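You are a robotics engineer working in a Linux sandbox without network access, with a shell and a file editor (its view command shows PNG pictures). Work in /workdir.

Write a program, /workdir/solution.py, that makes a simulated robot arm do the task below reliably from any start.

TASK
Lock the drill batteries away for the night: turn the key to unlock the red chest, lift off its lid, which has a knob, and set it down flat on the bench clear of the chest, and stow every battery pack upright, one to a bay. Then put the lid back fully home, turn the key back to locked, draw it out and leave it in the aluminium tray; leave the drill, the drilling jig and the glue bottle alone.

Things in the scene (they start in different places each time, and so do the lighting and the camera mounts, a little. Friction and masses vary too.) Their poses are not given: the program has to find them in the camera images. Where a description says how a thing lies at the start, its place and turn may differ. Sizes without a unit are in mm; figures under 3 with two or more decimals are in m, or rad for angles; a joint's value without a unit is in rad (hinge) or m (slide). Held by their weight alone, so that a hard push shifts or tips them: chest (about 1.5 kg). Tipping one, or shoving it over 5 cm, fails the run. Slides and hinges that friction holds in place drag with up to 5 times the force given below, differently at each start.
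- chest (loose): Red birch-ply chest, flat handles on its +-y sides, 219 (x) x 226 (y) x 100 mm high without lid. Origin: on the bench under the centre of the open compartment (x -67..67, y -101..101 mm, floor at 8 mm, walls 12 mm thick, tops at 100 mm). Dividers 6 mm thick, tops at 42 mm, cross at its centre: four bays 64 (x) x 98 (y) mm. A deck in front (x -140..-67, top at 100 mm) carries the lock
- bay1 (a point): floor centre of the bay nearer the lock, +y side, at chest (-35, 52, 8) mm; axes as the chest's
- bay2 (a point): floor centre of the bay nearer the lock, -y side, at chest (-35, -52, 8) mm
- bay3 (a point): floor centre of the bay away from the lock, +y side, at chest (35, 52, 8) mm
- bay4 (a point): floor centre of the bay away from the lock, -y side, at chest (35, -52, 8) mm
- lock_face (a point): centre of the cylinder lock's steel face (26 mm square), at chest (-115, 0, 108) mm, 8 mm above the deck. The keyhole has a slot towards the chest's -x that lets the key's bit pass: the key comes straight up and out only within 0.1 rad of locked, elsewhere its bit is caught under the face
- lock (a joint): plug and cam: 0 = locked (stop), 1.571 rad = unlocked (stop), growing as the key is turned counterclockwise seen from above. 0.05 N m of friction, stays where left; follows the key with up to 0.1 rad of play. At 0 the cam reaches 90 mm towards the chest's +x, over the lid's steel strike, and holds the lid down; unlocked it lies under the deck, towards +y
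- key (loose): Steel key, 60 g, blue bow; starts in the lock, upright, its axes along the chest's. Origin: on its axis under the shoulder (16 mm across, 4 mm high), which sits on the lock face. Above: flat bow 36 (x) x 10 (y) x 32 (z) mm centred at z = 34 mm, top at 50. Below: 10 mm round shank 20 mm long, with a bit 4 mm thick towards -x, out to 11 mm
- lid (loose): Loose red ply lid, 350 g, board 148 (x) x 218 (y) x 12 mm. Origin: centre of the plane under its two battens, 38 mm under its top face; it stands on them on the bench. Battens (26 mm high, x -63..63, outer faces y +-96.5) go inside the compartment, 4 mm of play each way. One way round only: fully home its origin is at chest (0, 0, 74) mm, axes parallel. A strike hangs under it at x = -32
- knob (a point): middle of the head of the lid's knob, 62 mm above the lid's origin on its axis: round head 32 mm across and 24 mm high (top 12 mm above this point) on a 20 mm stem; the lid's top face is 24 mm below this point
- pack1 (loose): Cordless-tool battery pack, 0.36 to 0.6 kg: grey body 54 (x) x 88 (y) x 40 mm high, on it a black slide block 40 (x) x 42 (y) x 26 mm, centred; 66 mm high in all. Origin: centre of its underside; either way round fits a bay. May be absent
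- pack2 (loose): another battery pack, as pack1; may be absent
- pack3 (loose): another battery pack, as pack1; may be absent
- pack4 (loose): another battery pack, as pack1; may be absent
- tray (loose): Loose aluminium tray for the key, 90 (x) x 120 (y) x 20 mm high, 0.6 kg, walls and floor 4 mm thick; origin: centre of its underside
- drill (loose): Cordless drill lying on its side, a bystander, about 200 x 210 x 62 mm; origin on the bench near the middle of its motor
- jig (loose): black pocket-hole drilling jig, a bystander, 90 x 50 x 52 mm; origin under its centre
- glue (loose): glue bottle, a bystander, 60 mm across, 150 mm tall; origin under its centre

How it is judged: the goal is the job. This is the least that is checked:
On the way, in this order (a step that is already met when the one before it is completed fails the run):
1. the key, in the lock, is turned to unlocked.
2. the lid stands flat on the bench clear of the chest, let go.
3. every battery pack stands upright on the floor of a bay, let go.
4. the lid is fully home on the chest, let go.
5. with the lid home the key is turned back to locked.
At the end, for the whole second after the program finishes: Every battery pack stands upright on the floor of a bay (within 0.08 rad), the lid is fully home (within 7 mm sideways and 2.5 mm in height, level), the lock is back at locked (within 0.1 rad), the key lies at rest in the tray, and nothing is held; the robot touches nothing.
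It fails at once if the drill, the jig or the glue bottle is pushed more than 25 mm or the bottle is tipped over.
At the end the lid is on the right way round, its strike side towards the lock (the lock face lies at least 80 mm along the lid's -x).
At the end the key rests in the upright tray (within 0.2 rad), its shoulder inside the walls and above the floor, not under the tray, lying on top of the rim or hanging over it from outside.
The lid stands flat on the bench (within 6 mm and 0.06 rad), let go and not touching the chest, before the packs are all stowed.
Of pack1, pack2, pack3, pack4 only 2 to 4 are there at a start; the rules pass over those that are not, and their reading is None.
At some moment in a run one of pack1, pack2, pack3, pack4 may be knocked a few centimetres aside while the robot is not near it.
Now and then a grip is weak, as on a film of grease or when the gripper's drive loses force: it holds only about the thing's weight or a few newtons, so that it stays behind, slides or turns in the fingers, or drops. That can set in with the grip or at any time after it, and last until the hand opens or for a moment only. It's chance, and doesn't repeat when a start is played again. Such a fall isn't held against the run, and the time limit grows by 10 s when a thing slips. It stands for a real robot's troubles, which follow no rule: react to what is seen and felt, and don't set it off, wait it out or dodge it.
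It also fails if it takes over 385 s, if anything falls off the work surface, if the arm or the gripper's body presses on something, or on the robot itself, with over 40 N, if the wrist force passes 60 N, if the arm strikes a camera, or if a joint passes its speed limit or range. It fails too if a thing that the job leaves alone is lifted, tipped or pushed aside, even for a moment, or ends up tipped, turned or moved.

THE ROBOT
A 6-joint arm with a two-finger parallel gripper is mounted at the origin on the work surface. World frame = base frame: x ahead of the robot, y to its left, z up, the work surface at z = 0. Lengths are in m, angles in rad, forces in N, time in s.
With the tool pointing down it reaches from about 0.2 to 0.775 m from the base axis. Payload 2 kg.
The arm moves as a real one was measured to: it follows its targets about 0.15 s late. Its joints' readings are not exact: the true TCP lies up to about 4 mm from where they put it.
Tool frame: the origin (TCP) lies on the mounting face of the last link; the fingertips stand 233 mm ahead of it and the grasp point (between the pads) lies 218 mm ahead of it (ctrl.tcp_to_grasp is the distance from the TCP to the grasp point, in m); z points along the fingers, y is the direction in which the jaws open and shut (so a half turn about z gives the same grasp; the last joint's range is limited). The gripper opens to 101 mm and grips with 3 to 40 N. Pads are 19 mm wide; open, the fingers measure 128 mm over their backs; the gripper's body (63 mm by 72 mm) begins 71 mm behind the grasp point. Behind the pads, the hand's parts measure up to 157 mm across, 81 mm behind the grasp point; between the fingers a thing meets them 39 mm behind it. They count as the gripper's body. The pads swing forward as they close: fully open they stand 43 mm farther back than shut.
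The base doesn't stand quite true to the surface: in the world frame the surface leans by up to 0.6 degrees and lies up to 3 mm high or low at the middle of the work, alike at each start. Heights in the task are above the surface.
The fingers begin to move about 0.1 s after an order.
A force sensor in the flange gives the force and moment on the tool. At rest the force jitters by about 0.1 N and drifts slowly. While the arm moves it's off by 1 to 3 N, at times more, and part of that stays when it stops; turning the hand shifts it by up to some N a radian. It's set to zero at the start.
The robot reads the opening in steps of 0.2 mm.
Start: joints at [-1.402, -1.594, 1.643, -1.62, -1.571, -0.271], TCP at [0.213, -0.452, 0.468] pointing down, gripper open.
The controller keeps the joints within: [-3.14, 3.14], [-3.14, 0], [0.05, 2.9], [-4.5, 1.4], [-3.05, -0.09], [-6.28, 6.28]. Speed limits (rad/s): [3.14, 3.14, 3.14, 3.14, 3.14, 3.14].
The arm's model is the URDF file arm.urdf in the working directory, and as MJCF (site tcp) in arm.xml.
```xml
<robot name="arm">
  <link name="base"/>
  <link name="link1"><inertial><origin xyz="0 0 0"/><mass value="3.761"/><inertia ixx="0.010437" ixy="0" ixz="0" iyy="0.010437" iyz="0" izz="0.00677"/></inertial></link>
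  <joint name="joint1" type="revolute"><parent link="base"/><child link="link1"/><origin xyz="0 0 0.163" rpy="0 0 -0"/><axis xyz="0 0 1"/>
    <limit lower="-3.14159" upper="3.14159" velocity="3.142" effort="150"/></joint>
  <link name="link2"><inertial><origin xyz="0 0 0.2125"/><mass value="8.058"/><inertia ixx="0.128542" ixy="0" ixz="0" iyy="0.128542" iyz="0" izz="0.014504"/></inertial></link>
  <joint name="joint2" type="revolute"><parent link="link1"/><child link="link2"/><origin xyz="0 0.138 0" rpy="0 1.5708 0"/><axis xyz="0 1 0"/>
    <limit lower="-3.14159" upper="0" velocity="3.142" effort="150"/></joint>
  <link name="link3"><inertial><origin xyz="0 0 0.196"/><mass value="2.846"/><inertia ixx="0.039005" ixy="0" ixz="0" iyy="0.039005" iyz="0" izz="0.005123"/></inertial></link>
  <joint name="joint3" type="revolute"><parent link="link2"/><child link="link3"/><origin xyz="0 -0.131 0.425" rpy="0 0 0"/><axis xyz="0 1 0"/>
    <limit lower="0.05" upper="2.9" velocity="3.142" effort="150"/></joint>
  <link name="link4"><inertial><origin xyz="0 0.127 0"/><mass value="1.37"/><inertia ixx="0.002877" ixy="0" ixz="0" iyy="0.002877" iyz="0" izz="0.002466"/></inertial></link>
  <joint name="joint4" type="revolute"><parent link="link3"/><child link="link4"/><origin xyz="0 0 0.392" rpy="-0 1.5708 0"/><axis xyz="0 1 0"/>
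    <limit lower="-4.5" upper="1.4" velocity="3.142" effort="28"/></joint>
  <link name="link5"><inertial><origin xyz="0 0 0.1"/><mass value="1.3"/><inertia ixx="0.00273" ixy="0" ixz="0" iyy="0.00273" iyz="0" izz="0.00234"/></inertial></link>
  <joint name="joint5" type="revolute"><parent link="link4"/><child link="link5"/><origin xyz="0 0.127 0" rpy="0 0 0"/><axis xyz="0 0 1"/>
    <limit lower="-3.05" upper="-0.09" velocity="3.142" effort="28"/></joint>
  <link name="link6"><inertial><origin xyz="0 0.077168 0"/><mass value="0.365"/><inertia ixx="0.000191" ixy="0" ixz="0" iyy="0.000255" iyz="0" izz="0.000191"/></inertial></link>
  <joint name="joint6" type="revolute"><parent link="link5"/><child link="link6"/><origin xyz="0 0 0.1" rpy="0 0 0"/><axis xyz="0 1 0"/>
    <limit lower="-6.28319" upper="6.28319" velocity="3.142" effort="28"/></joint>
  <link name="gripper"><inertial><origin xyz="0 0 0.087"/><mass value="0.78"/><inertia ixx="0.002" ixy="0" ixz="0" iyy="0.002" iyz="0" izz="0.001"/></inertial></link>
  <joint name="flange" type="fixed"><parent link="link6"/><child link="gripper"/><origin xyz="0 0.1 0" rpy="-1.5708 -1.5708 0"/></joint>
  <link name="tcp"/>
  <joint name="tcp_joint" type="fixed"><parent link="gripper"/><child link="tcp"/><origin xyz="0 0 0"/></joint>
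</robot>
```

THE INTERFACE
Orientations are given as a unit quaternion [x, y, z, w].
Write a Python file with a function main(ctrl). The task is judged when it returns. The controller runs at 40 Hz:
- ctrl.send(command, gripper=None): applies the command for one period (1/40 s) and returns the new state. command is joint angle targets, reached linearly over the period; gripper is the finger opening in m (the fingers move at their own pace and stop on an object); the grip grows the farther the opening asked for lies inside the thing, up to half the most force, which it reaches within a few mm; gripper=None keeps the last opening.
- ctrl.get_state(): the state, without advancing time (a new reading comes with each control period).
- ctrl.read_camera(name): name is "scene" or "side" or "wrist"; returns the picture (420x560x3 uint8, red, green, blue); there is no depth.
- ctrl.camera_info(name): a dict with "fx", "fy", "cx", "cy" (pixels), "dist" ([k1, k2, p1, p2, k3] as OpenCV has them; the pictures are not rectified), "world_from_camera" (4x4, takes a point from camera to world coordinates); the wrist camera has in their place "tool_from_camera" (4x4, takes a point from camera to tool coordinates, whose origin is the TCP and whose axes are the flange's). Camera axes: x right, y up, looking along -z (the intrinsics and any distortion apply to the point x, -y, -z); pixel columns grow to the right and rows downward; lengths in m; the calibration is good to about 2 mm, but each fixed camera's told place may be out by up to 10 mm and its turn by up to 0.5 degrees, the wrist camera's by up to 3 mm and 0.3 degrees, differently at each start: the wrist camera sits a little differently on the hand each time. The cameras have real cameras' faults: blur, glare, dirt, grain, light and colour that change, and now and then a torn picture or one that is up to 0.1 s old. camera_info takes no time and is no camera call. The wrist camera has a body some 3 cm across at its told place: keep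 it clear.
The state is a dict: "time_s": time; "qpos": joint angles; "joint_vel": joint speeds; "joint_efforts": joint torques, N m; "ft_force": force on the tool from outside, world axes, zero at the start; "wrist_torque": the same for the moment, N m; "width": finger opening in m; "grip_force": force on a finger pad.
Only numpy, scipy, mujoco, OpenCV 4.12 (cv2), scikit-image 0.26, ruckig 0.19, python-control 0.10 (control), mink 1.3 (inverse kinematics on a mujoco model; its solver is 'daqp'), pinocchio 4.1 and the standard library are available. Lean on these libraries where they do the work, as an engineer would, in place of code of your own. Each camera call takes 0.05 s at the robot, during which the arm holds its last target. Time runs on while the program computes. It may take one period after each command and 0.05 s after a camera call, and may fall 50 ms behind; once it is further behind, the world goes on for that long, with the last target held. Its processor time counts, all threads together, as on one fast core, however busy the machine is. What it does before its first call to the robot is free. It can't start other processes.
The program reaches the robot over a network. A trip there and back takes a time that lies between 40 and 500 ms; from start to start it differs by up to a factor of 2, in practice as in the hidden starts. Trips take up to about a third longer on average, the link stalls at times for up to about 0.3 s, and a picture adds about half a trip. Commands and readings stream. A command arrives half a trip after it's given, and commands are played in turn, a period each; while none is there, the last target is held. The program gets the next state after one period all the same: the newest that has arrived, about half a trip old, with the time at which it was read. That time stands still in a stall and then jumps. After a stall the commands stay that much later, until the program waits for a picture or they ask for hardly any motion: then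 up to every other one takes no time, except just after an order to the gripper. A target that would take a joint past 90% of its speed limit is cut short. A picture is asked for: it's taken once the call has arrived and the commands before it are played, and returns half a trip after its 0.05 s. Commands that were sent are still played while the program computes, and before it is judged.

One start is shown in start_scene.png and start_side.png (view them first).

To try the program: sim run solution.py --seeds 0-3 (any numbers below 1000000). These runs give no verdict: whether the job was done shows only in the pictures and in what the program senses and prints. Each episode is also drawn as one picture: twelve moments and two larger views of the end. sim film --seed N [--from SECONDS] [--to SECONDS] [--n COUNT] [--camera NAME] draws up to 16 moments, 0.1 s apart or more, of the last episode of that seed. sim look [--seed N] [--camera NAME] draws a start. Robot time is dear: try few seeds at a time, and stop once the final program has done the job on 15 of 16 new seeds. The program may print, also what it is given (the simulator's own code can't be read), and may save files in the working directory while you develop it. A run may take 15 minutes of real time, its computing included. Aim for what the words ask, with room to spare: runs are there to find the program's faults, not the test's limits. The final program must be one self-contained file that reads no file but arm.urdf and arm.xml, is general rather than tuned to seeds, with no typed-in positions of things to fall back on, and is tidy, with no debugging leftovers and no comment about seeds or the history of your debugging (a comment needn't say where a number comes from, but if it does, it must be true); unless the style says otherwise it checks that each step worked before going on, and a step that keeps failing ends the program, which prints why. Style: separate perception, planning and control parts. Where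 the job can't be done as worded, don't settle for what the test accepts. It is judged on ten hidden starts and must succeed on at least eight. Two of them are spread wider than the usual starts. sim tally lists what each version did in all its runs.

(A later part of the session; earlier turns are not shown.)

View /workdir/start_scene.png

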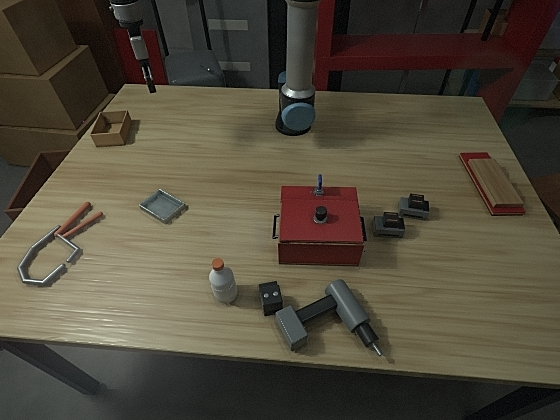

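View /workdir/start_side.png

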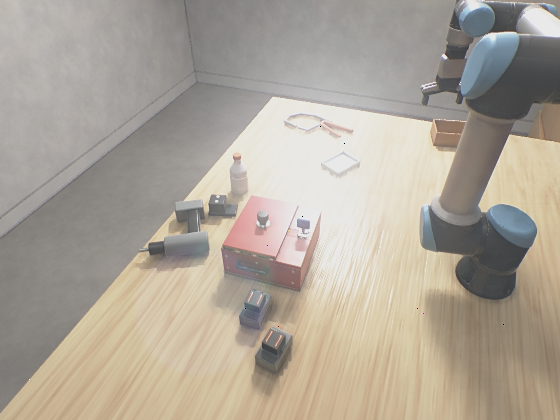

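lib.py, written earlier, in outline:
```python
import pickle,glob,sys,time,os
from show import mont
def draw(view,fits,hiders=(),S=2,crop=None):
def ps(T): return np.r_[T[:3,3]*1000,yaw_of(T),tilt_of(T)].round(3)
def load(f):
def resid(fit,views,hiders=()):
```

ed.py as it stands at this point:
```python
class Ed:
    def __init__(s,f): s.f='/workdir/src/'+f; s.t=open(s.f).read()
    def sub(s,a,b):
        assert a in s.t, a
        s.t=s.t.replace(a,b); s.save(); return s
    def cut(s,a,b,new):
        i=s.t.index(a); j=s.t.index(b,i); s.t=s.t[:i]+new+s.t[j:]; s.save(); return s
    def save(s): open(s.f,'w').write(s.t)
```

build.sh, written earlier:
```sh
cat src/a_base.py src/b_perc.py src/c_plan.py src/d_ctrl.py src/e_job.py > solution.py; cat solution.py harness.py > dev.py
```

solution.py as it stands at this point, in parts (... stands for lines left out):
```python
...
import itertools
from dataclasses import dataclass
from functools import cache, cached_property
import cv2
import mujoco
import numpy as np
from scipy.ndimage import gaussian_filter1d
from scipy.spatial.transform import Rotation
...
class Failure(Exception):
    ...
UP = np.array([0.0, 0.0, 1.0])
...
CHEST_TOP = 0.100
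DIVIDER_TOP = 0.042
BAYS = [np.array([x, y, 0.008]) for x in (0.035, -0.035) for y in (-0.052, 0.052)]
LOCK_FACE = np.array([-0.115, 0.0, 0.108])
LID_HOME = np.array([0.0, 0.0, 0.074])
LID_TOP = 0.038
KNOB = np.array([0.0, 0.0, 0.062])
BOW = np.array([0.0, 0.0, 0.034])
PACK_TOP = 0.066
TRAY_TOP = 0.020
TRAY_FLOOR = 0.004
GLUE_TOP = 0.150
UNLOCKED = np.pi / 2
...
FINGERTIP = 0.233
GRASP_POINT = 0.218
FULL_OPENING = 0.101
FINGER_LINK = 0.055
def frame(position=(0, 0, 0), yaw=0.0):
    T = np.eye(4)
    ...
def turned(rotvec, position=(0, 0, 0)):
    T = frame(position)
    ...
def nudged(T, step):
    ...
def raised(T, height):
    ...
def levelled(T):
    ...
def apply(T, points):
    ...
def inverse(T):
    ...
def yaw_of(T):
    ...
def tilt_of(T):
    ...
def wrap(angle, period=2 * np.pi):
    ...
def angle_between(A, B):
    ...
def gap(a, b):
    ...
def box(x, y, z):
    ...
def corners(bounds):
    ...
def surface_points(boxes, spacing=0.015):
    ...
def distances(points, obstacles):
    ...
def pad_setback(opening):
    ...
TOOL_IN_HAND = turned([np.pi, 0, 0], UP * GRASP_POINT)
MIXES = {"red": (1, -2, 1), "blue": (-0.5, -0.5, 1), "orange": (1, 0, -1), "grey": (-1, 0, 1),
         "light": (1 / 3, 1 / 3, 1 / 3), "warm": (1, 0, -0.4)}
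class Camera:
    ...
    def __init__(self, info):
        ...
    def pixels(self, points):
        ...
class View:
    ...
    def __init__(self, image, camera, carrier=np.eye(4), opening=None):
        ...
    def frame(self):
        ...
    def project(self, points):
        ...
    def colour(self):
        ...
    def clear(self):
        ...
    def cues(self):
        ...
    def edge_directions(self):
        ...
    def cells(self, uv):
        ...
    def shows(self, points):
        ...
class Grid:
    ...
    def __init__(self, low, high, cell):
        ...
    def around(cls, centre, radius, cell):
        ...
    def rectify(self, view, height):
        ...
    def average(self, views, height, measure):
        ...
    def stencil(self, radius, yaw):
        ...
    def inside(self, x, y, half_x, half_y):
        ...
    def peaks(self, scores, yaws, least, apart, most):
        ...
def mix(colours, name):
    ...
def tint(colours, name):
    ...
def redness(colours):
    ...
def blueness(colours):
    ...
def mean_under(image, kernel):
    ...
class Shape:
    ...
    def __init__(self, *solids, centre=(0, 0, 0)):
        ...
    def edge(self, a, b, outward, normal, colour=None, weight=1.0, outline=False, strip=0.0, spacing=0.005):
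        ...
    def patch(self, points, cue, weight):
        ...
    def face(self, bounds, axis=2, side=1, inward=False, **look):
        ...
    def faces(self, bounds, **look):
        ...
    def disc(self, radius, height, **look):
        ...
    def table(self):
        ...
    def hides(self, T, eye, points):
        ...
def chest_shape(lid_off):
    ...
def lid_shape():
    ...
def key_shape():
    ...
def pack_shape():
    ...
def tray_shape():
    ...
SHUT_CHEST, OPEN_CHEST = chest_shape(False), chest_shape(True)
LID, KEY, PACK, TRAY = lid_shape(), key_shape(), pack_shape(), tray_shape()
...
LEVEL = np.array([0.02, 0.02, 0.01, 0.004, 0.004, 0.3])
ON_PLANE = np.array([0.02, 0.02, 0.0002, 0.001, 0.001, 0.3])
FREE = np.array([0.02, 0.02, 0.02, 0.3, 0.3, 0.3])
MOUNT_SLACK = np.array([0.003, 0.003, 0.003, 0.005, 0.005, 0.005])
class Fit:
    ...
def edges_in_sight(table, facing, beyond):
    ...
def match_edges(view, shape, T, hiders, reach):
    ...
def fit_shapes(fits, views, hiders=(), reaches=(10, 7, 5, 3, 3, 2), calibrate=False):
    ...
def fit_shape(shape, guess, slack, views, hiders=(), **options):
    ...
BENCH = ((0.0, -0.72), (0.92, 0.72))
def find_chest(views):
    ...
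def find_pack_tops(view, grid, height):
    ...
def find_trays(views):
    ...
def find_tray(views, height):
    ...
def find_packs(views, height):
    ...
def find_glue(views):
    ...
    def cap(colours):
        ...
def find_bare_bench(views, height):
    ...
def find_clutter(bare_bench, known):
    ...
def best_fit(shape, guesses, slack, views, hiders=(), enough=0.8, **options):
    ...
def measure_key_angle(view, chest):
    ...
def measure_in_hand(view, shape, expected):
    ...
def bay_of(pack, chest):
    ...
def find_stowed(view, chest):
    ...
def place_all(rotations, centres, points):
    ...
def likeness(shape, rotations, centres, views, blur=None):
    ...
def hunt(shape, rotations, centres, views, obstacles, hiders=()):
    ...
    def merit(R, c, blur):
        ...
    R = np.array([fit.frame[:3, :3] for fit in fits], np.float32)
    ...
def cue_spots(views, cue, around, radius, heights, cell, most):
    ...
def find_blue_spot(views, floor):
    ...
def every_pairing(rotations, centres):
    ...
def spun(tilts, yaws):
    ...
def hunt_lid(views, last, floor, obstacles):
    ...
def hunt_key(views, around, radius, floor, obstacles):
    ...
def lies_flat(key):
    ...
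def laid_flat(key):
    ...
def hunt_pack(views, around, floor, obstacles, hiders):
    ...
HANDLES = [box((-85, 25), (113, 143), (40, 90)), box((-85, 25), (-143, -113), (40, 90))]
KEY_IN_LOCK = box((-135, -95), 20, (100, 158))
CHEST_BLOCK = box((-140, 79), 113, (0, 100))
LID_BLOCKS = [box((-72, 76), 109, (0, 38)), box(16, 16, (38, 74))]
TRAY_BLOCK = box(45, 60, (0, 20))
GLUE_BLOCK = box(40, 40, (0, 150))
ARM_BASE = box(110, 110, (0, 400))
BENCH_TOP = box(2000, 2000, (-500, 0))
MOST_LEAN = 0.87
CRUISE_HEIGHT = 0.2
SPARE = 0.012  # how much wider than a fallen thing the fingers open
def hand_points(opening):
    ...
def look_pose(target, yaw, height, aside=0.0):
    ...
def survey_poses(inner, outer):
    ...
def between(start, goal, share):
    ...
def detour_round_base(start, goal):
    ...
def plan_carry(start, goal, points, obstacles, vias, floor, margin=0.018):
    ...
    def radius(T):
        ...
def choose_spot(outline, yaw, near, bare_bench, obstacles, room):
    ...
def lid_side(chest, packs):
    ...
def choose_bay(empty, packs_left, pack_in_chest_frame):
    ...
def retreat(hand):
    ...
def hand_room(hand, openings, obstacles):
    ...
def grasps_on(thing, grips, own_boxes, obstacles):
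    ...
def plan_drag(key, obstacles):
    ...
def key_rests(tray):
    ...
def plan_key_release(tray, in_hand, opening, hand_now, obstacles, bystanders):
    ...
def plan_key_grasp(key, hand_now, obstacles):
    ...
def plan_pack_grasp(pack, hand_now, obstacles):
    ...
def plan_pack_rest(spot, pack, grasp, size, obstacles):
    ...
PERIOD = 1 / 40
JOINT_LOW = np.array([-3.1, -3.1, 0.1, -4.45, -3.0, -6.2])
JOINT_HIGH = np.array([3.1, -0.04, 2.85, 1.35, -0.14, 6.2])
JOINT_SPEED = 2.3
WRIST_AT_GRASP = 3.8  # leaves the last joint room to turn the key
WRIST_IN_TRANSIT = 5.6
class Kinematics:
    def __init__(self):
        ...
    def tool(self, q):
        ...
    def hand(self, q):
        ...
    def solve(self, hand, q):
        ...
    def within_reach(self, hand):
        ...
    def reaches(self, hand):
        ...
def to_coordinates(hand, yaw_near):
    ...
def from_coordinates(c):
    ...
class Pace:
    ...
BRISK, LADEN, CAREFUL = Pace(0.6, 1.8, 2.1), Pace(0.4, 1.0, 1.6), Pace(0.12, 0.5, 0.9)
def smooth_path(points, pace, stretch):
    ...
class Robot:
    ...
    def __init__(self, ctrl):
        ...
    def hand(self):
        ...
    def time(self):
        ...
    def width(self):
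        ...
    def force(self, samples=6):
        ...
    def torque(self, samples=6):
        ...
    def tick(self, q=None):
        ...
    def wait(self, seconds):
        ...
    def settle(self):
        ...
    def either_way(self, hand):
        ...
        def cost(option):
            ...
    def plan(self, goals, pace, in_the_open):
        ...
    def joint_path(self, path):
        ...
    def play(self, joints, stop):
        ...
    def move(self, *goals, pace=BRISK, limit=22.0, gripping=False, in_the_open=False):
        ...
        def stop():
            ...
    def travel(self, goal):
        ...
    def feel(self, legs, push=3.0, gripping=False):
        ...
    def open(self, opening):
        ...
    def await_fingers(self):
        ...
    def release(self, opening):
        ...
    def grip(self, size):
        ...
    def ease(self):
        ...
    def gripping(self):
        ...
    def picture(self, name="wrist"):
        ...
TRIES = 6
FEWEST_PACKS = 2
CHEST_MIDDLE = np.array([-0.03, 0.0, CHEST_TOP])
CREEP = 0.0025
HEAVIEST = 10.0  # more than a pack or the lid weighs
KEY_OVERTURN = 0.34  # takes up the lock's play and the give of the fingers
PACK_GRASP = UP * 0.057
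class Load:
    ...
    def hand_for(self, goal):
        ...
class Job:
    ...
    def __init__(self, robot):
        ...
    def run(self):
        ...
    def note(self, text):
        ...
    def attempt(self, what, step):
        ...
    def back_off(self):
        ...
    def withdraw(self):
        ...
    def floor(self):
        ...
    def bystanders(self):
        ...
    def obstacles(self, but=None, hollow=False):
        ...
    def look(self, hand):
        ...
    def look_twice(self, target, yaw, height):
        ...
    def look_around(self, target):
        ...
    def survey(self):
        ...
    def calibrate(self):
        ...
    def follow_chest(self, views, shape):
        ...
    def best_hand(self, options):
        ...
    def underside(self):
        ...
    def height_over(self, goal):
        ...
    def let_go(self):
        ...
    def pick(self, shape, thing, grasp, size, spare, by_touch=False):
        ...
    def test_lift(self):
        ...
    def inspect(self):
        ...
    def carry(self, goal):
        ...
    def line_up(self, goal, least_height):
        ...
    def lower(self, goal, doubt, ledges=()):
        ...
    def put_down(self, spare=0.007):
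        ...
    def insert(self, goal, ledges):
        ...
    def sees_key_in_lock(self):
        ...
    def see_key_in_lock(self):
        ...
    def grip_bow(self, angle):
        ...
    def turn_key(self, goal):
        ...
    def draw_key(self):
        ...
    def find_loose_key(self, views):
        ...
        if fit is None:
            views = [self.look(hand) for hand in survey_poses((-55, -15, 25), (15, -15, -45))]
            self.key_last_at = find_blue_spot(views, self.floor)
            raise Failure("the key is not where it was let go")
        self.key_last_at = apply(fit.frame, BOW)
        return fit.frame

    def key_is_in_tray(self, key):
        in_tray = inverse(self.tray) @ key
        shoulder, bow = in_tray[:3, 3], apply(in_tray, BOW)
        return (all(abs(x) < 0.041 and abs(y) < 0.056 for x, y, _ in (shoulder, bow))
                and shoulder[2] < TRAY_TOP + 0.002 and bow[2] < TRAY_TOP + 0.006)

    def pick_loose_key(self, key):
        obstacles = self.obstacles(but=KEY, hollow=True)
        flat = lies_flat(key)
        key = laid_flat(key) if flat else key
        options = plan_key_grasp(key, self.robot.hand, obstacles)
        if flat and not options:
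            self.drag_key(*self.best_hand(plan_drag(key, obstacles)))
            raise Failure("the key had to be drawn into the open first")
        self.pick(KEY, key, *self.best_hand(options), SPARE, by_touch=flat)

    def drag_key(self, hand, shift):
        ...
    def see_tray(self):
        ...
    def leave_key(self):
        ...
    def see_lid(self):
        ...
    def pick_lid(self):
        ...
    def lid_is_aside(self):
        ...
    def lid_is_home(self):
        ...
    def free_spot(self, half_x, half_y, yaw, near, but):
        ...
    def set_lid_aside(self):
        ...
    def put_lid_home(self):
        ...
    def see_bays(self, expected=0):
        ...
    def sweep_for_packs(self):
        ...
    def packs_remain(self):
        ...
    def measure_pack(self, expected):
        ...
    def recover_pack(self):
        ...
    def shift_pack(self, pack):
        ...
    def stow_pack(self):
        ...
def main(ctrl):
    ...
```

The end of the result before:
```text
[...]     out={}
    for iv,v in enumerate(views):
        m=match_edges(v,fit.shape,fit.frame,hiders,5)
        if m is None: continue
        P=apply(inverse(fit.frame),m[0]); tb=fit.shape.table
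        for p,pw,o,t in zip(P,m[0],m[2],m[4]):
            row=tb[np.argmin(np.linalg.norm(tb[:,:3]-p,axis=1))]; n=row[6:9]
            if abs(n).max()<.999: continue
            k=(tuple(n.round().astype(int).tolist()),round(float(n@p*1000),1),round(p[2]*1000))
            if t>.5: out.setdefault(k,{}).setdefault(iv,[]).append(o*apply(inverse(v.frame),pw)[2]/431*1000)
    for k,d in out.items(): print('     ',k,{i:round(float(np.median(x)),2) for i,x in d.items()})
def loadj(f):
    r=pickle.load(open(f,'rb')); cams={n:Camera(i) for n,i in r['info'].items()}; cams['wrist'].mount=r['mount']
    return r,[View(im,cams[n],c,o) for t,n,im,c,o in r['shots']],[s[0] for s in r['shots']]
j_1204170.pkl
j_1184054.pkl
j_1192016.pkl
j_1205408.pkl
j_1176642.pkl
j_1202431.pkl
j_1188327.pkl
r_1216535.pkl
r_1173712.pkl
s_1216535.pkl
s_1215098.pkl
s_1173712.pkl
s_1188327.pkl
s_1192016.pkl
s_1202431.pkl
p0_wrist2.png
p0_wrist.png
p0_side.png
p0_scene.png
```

```bash
cd /workdir && cat > keyonly.txt <<'E'
def run(self):
    self.attempt("survey the bench", self.survey)
    self.attempt("measure the chest", self.calibrate)
    self.attempt("measure the tray", self.see_tray)
    kit=Job.key_is_in_tray
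    def k2(self,key):
        t=inverse(self.tray)@key; print(kit(self,key),t[:3,3],apply(t,BOW),t[2,:3]); return True
    Job.key_is_in_tray=k2
    self.attempt("leave the key in the tray", self.leave_key)
    self.key_is_in_tray(self.find_loose_key(self.look_around(self.key_last_at)))
Job.run=run
E
cat dev.py keyonly.txt > ko.py; for s in 1005 1007; do sim run ko.py --seeds $s > k_$s.log 2>&1 & done; wait; cat k_100*.log
```

```text
seed 1005: ran (70.73 s, 7.67 s of it while the program computed)
  peaks (forces smoothed over 0.04 s; joint_speed as a share of its limit): {'wrist_N': 2.51, 'joint_speed': 0.69}
  printed:
     16.9 s  done: survey the bench
     30.1 s  done: measure the chest
     34.6 s  done: measure the tray
    False [-0.0046  0.0256  0.0258] [-0.0055 -0.0053  0.0117] [ 0.308   0.8556 -0.4161]
     57.0 s  done: leave the key in the tray
    True [-0.002   0.0279  0.0214] [-0.0064 -0.0049  0.0137] [ 0.1747  0.9585 -0.2253]
    data/j_1176111.pkl
seed 1005 drawn, picture: /workdir/pics/film_40_1005.png
1 run
seed 1007: ran (74.63 s, 7.67 s of it while the program computed)
  peaks (forces smoothed over 0.04 s; joint_speed as a share of its limit): {'wrist_N': 1.99, 'joint_speed': 0.67}
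  printed:
     17.6 s  done: survey the bench
     31.3 s  done: measure the chest
     35.4 s  done: measure the tray
    True [ 0.0013 -0.0291  0.0111] [0.0028 0.0048 0.0096] [-0.7191 -0.6933 -0.0463]
     60.4 s  done: leave the key in the tray
    False [-0.0002 -0.0272  0.0248] [0.0026 0.0038 0.0112] [-0.0461  0.9158 -0.3991]
    data/j_1201661.pkl
seed 1007 drawn, picture: /workdir/pics/film_39_1007.png
1 run
```

```bash
cd /workdir && cat > t6.py <<'E'
from lib import *
import solution as S
I=[]
for f in ['j_1176111','j_1201661']:
    r,V,T=loadj(f'data/{f}.pkl'); k=r['know'][-1]; ob=[(k['tray'],TRAY.solids),(frame(UP*(k['chest'][2,3]-.003)),[S.BENCH_TOP])]
    for vs in (V[-5:-3],V[-3:]):
        fit=hunt_key(vs,k['key_last_at'],.2,k['chest'][2,3],ob); t=inverse(k['tray'])@fit.frame; print(fit.support,t[:3,3],apply(t,BOW),t[2,:3])
        for v in vs:
            c=(v.project(apply(fit.frame,UP*.015))[0]*4).astype(int); I.append(draw(v,[fit],S=4)[c[1]-150:c[1]+150,c[0]-180:c[0]+180])
mont(I,5)
E
python3 t6.py
```

View /workdir/m.png

```text
0.8241205076636701 [-0.0029  0.0271  0.0212] [-0.0052 -0.0053  0.011 ] [ 0.3029  0.9038 -0.3023]
0.8318798475226677 [-0.002   0.0279  0.0214] [-0.0064 -0.0049  0.0137] [ 0.1747  0.9585 -0.2253]
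0.8064887765363143 [ 0.0047 -0.0258  0.0272] [0.0031 0.0044 0.0116] [ 0.2846  0.8413 -0.4595]
0.828042328042328 [-0.0002 -0.0272  0.0248] [0.0026 0.0038 0.0112] [-0.0461  0.9158 -0.3991]
```

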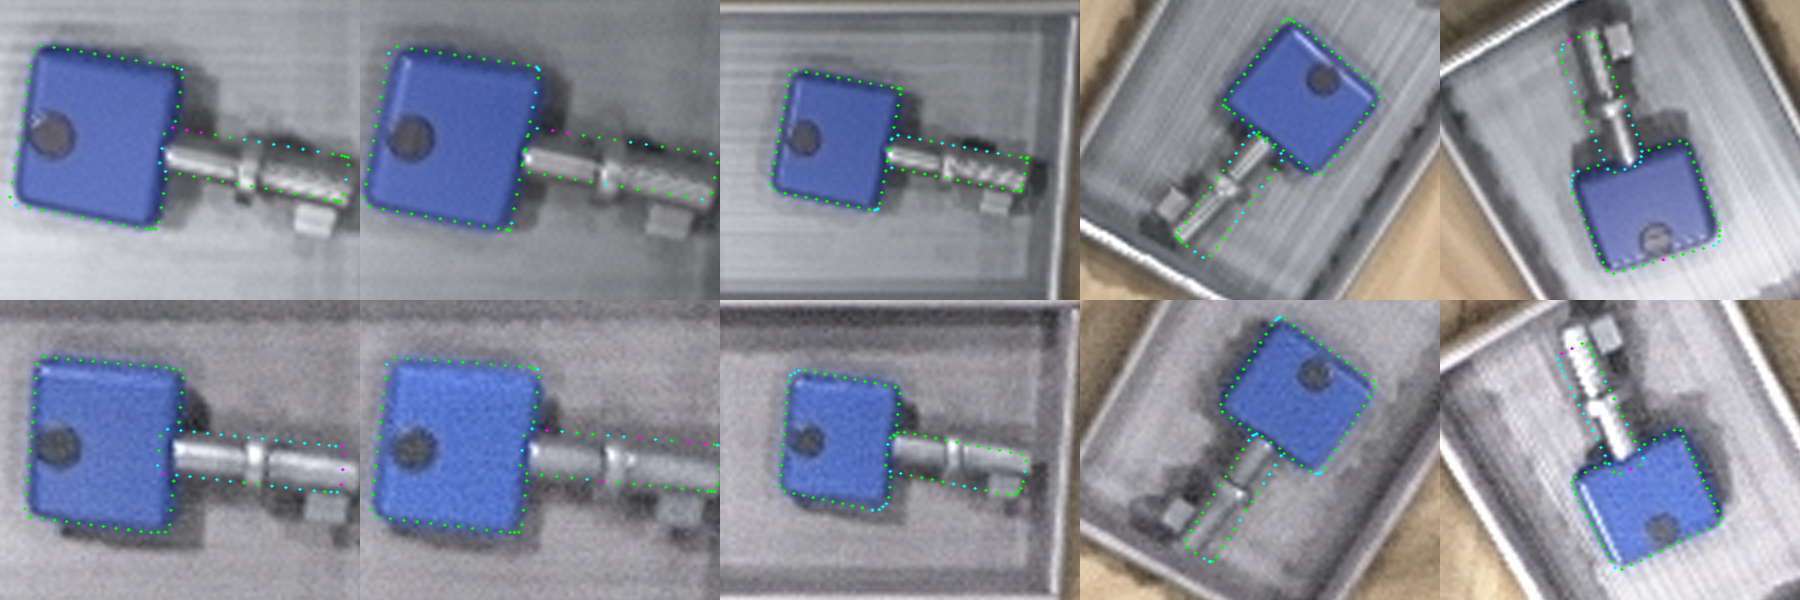

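```bash
cd /workdir && cat > e1.py <<'E'
from ed import Ed
Ed('e_job.py').cut('    def key_is_in_tray','    def pick_loose_key','''    def key_is_in_tray(self, key):
        """Bow and shoulder inside the walls; the tip too, if the bow is high enough to be on the rim."""
        in_tray = inverse(self.tray) @ key
        bow = apply(in_tray, BOW)
        shank = apply(in_tray, UP * (-0.005 if bow[2] < TRAY_TOP - 0.002 else -0.020))
        return bow[2] < TRAY_TOP + 0.006 and all(abs(x) < 0.041 and abs(y) < 0.056 for x, y, _ in (bow, shank))

''')
E
python3 e1.py && sh build.sh && cat > batch.sh <<'E'
for s in "$@"; do sim run solution.py --seeds $s > f_$s.log 2>&1 & done; wait
for s in "$@"; do grep -v "count the packs\|^1 run\|printed:" f_$s.log; done
E
sh batch.sh 1008 1009 1010 1011
```

```text
seed 1008: ran (244.51 s, 11.53 s of it while the program computed)
  peaks (forces smoothed over 0.04 s; joint_speed as a share of its limit): {'wrist_N': 21.67, 'joint_speed': 0.68}
     20.0 s  done: survey the bench
     35.6 s  done: measure the chest
     50.2 s  failed to unlock the chest: no stop was felt (0.13 N m); the key stands at 1.54 rad
     60.2 s  done: unlock the chest
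     88.8 s  done: set the lid aside
     91.6 s  done: look into the chest
    125.0 s  done: stow a pack
    156.7 s  done: stow a pack
    199.6 s  done: put the lid home
    204.0 s  done: measure the tray
    218.6 s  done: lock the chest
    240.0 s  done: leave the key in the tray
seed 1008 drawn, picture: /workdir/pics/film_41_1008.png
seed 1009: ran (284.47 s, 12.58 s of it while the program computed)
  peaks (forces smoothed over 0.04 s; joint_speed as a share of its limit): {'wrist_N': 36.05, 'joint_speed': 0.68}
     17.0 s  done: survey the bench
     31.2 s  done: measure the chest
     44.5 s  done: unlock the chest
     54.1 s  failed to set the lid aside: it slid in the fingers
     82.1 s  done: set the lid aside
     84.6 s  done: look into the chest
     95.0 s  failed to stow a pack: the hand met something on its way
    126.3 s  done: stow a pack
    156.9 s  done: stow a pack
    161.7 s  failed to stow a pack: no pack stands where one stood
    189.3 s  done: stow a pack
    220.2 s  done: stow a pack
    243.4 s  done: put the lid home
    247.5 s  done: measure the tray
    260.9 s  done: lock the chest
    281.3 s  done: leave the key in the tray
seed 1009 drawn, picture: /workdir/pics/film_42_1009.png
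seed 1010: ran (276.48 s, 11.42 s of it while the program computed)
  peaks (forces smoothed over 0.04 s; joint_speed as a share of its limit): {'wrist_N': 23.14, 'joint_speed': 0.69}
     20.8 s  done: survey the bench
     37.2 s  done: measure the chest
     51.0 s  done: unlock the chest
     80.5 s  done: set the lid aside
     83.3 s  done: look into the chest
    114.8 s  done: stow a pack
    147.2 s  done: stow a pack
    184.6 s  done: stow a pack
    231.5 s  done: put the lid home
    236.5 s  done: measure the tray
    251.1 s  done: lock the chest
    273.0 s  done: leave the key in the tray
seed 1010 drawn, picture: /workdir/pics/film_44_1010.png
seed 1011: ran (219.47 s, 30.6 s of it while the program computed)
  peaks (forces smoothed over 0.04 s; joint_speed as a share of its limit): {'wrist_N': 18.4, 'joint_speed': 0.7}
     17.2 s  done: survey the bench
     30.8 s  done: measure the chest
     44.0 s  done: unlock the chest
     69.6 s  done: set the lid aside
     72.0 s  done: look into the chest
     76.0 s  failed to stow a pack: no pack stands where one stood
     98.4 s  failed to stow a pack: a poor grip: 30 mm wide, 0 N
    127.4 s  failed to stow a pack: a pack is missing
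    159.5 s  failed to stow a pack: a pack is missing
    191.4 s  failed to stow a pack: a pack is missing
    215.8 s  failed to stow a pack: it slipped out of the fingers
    Stopped: could not stow a pack in 6 tries: it slipped out of the fingers
seed 1011 drawn, picture: /workdir/pics/film_43_1011.png
```

View /workdir/pics/film_43_1011.png

View /workdir/pics/film_42_1009.png

```bash
cd /workdir && sim tally | tail -2; sim film --seed 1011 --from 72 --to 102 --n 16 --camera wrist; sim film --seed 1009 --from 86 --to 97 --n 16 --camera wrist
```

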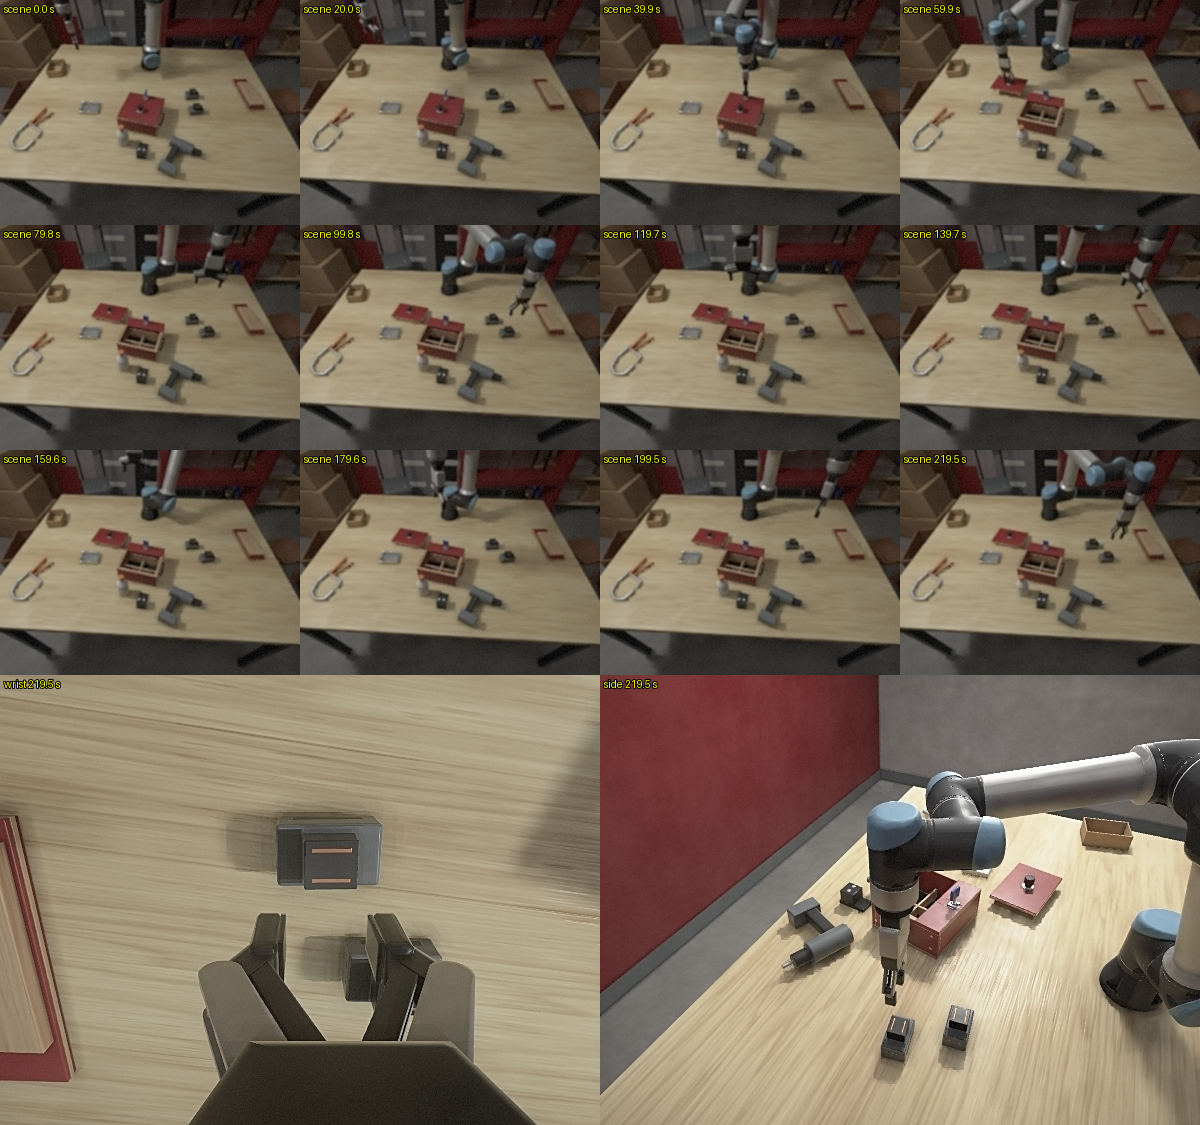

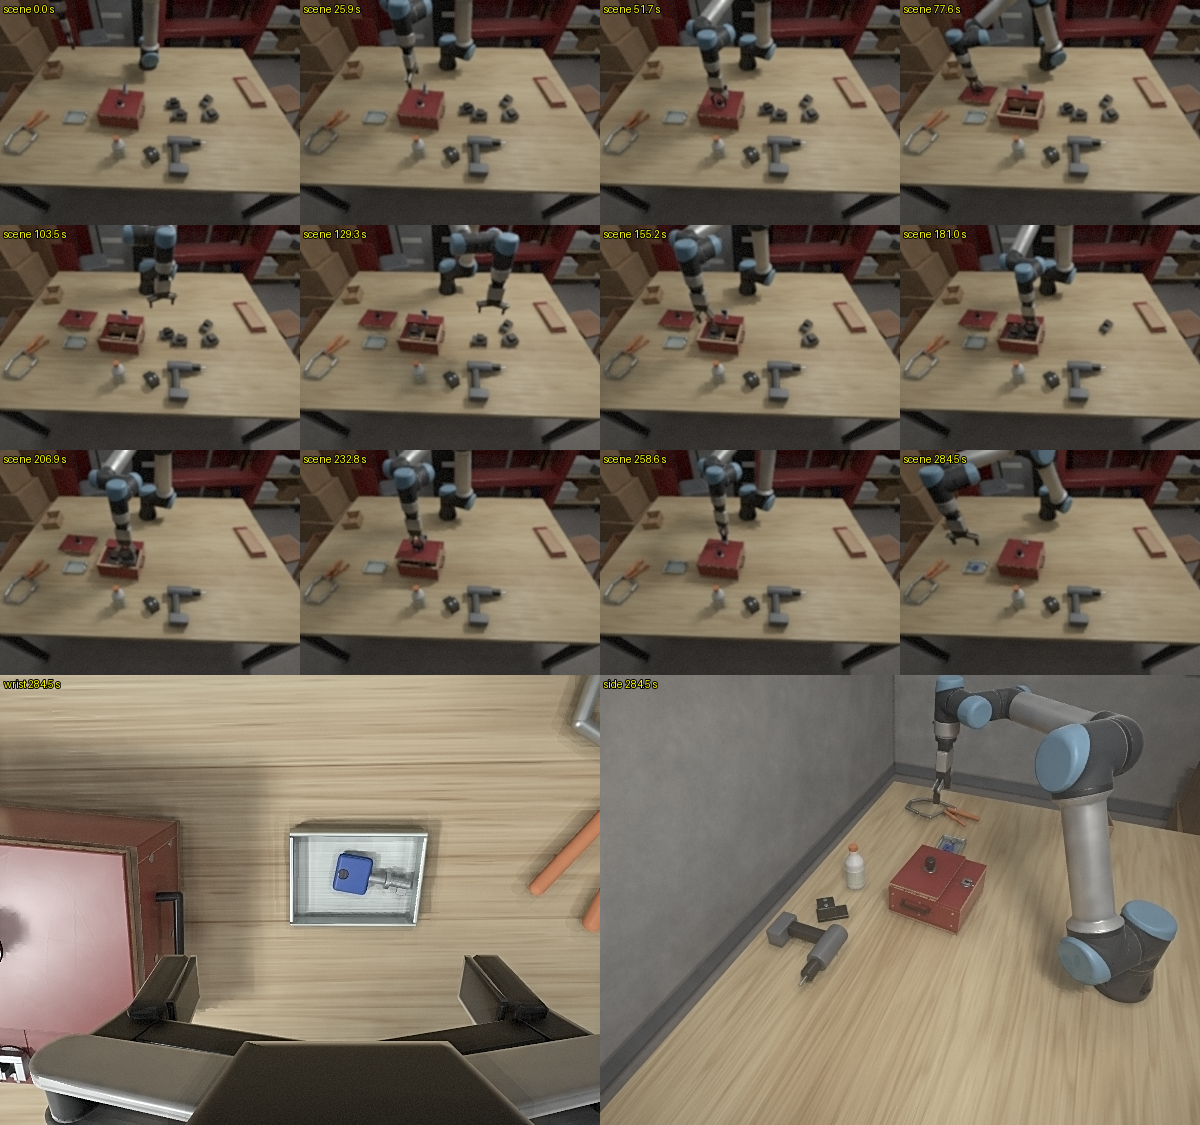

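```text
version 22, ko.py: 2 runs, on seeds 1005,1007; peak wrist force 2 N, highest fall 1 mm, largest shift of a thing to be left alone 0 mm
version 23, solution.py as it stands: 4 runs, on seeds 1008-1011; peak wrist force 36 N, highest fall 2 mm, largest shift of a thing to be left alone 0 mm
picture: /workdir/pics/part_5_1011.png
picture: /workdir/pics/part_6_1009.png
```

View /workdir/pics/part_5_1011.png

View /workdir/pics/part_6_1009.png

```bash
cd /workdir && cat > packonly.txt <<'E'
def run(self):
    self.attempt("survey the bench", self.survey)
    self.attempt("measure the chest", self.calibrate)
    print('floor',self.floor,[p[:3,3] for p in self.packs])
    bf=best_fit
    def b2(*a,**k):
        f=bf(*a,**k); print('  fit',len(a[1]),f and (f.frame[:3,3],f.support)); return f
    globals()['best_fit']=b2
    for p in list(self.packs):
        m=self.measure_pack(p); print(self.robot.time,p[:3,3],None if m is None else m[:3,3])
    self.look_around(p[:3,3])
Job.run=run
E
cat dev.py packonly.txt > po.py; for s in 1009 1011; do sim run po.py --seeds $s > k_$s.log 2>&1 & done; wait; cat k_1009.log k_1011.log
```

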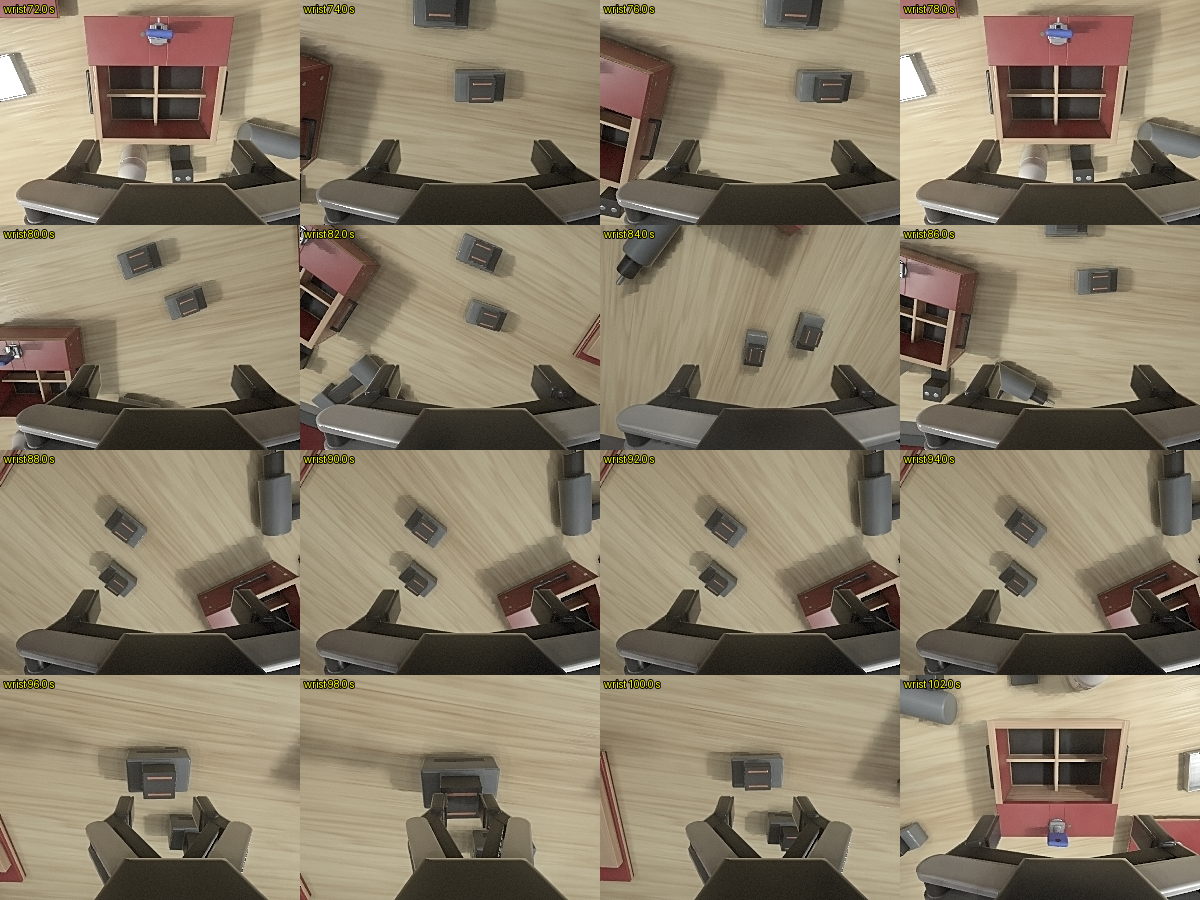

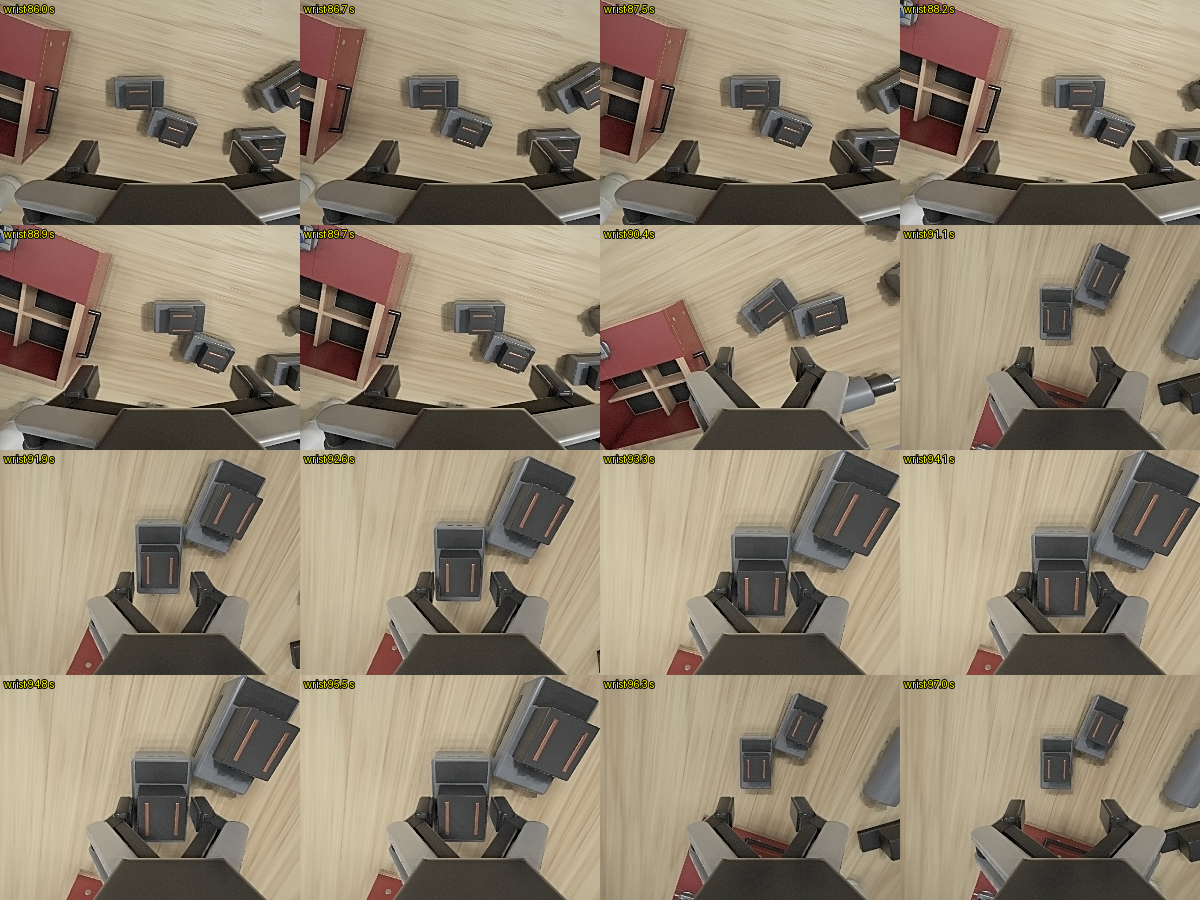

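```text
seed 1009: ran (63.46 s, 4.41 s of it while the program computed)
  peaks (forces smoothed over 0.04 s; joint_speed as a share of its limit): {'wrist_N': 3.27, 'joint_speed': 0.68}
  printed:
     17.0 s  done: survey the bench
     30.1 s  done: measure the chest
    floor -0.0010079870027122247 [array([ 0.5047,  0.1393, -0.0053]), array([ 0.5604,  0.2162, -0.0053]), array([ 0.5519,  0.3963, -0.0053]), array([ 0.4669,  0.1747, -0.0053]), array([ 0.4305,  0.3942, -0.0053]), array([ 0.7363,  0.2745, -0.0053])]
      fit 2 (array([ 0.4992,  0.1381, -0.0022]), np.float64(0.8401560298591))
    34.3833 [ 0.5047  0.1393 -0.0053] [ 0.4992  0.1381 -0.0022]
      fit 2 (array([ 0.5497,  0.2133, -0.0008]), np.float64(0.8631522497374535))
    38.1083 [ 0.5604  0.2162 -0.0053] [ 0.5497  0.2133 -0.0008]
      fit 2 (array([ 0.544 ,  0.3927, -0.0002]), np.float64(0.8854415274463007))
    41.8333 [ 0.5519  0.3963 -0.0053] [ 0.544   0.3927 -0.0002]
      fit 0 None
    45.8083 [ 0.4669  0.1747 -0.0053] None
      fit 2 (array([ 0.4254,  0.3904, -0.0021]), np.float64(0.9019460785113136))
    49.55 [ 0.4305  0.3942 -0.0053] [ 0.4254  0.3904 -0.0021]
      fit 1 (array([ 0.7474,  0.2784, -0.0074]), np.float64(0.5341935130189915))
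    53.7917 [ 0.7363  0.2745 -0.0053] None
    data/j_1208982.pkl
seed 1009 drawn, picture: /workdir/pics/film_45_1009.png
1 run
seed 1011: ran (51.93 s, 4.04 s of it while the program computed)
  peaks (forces smoothed over 0.04 s; joint_speed as a share of its limit): {'wrist_N': 3.35, 'joint_speed': 0.71}
  printed:
     17.2 s  done: survey the bench
     30.6 s  done: measure the chest
    floor -0.0001929389947064002 [array([0.4696, 0.3936, 0.0014]), array([0.4933, 0.3175, 0.0014]), array([0.3568, 0.3095, 0.0014])]
      fit 2 (array([ 0.4669,  0.3934, -0.0009]), np.float64(0.929400369970968))
    35.0583 [0.4696 0.3936 0.0014] [ 0.4669  0.3934 -0.0009]
      fit 0 None
    38.725 [0.4933 0.3175 0.0014] None
      fit 2 (array([ 0.3564,  0.3084, -0.0025]), np.float64(0.9542453904944209))
    42.425 [0.3568 0.3095 0.0014] [ 0.3564  0.3084 -0.0025]
    data/j_1214099.pkl
seed 1011 drawn, picture: /workdir/pics/film_46_1011.png
1 run
```

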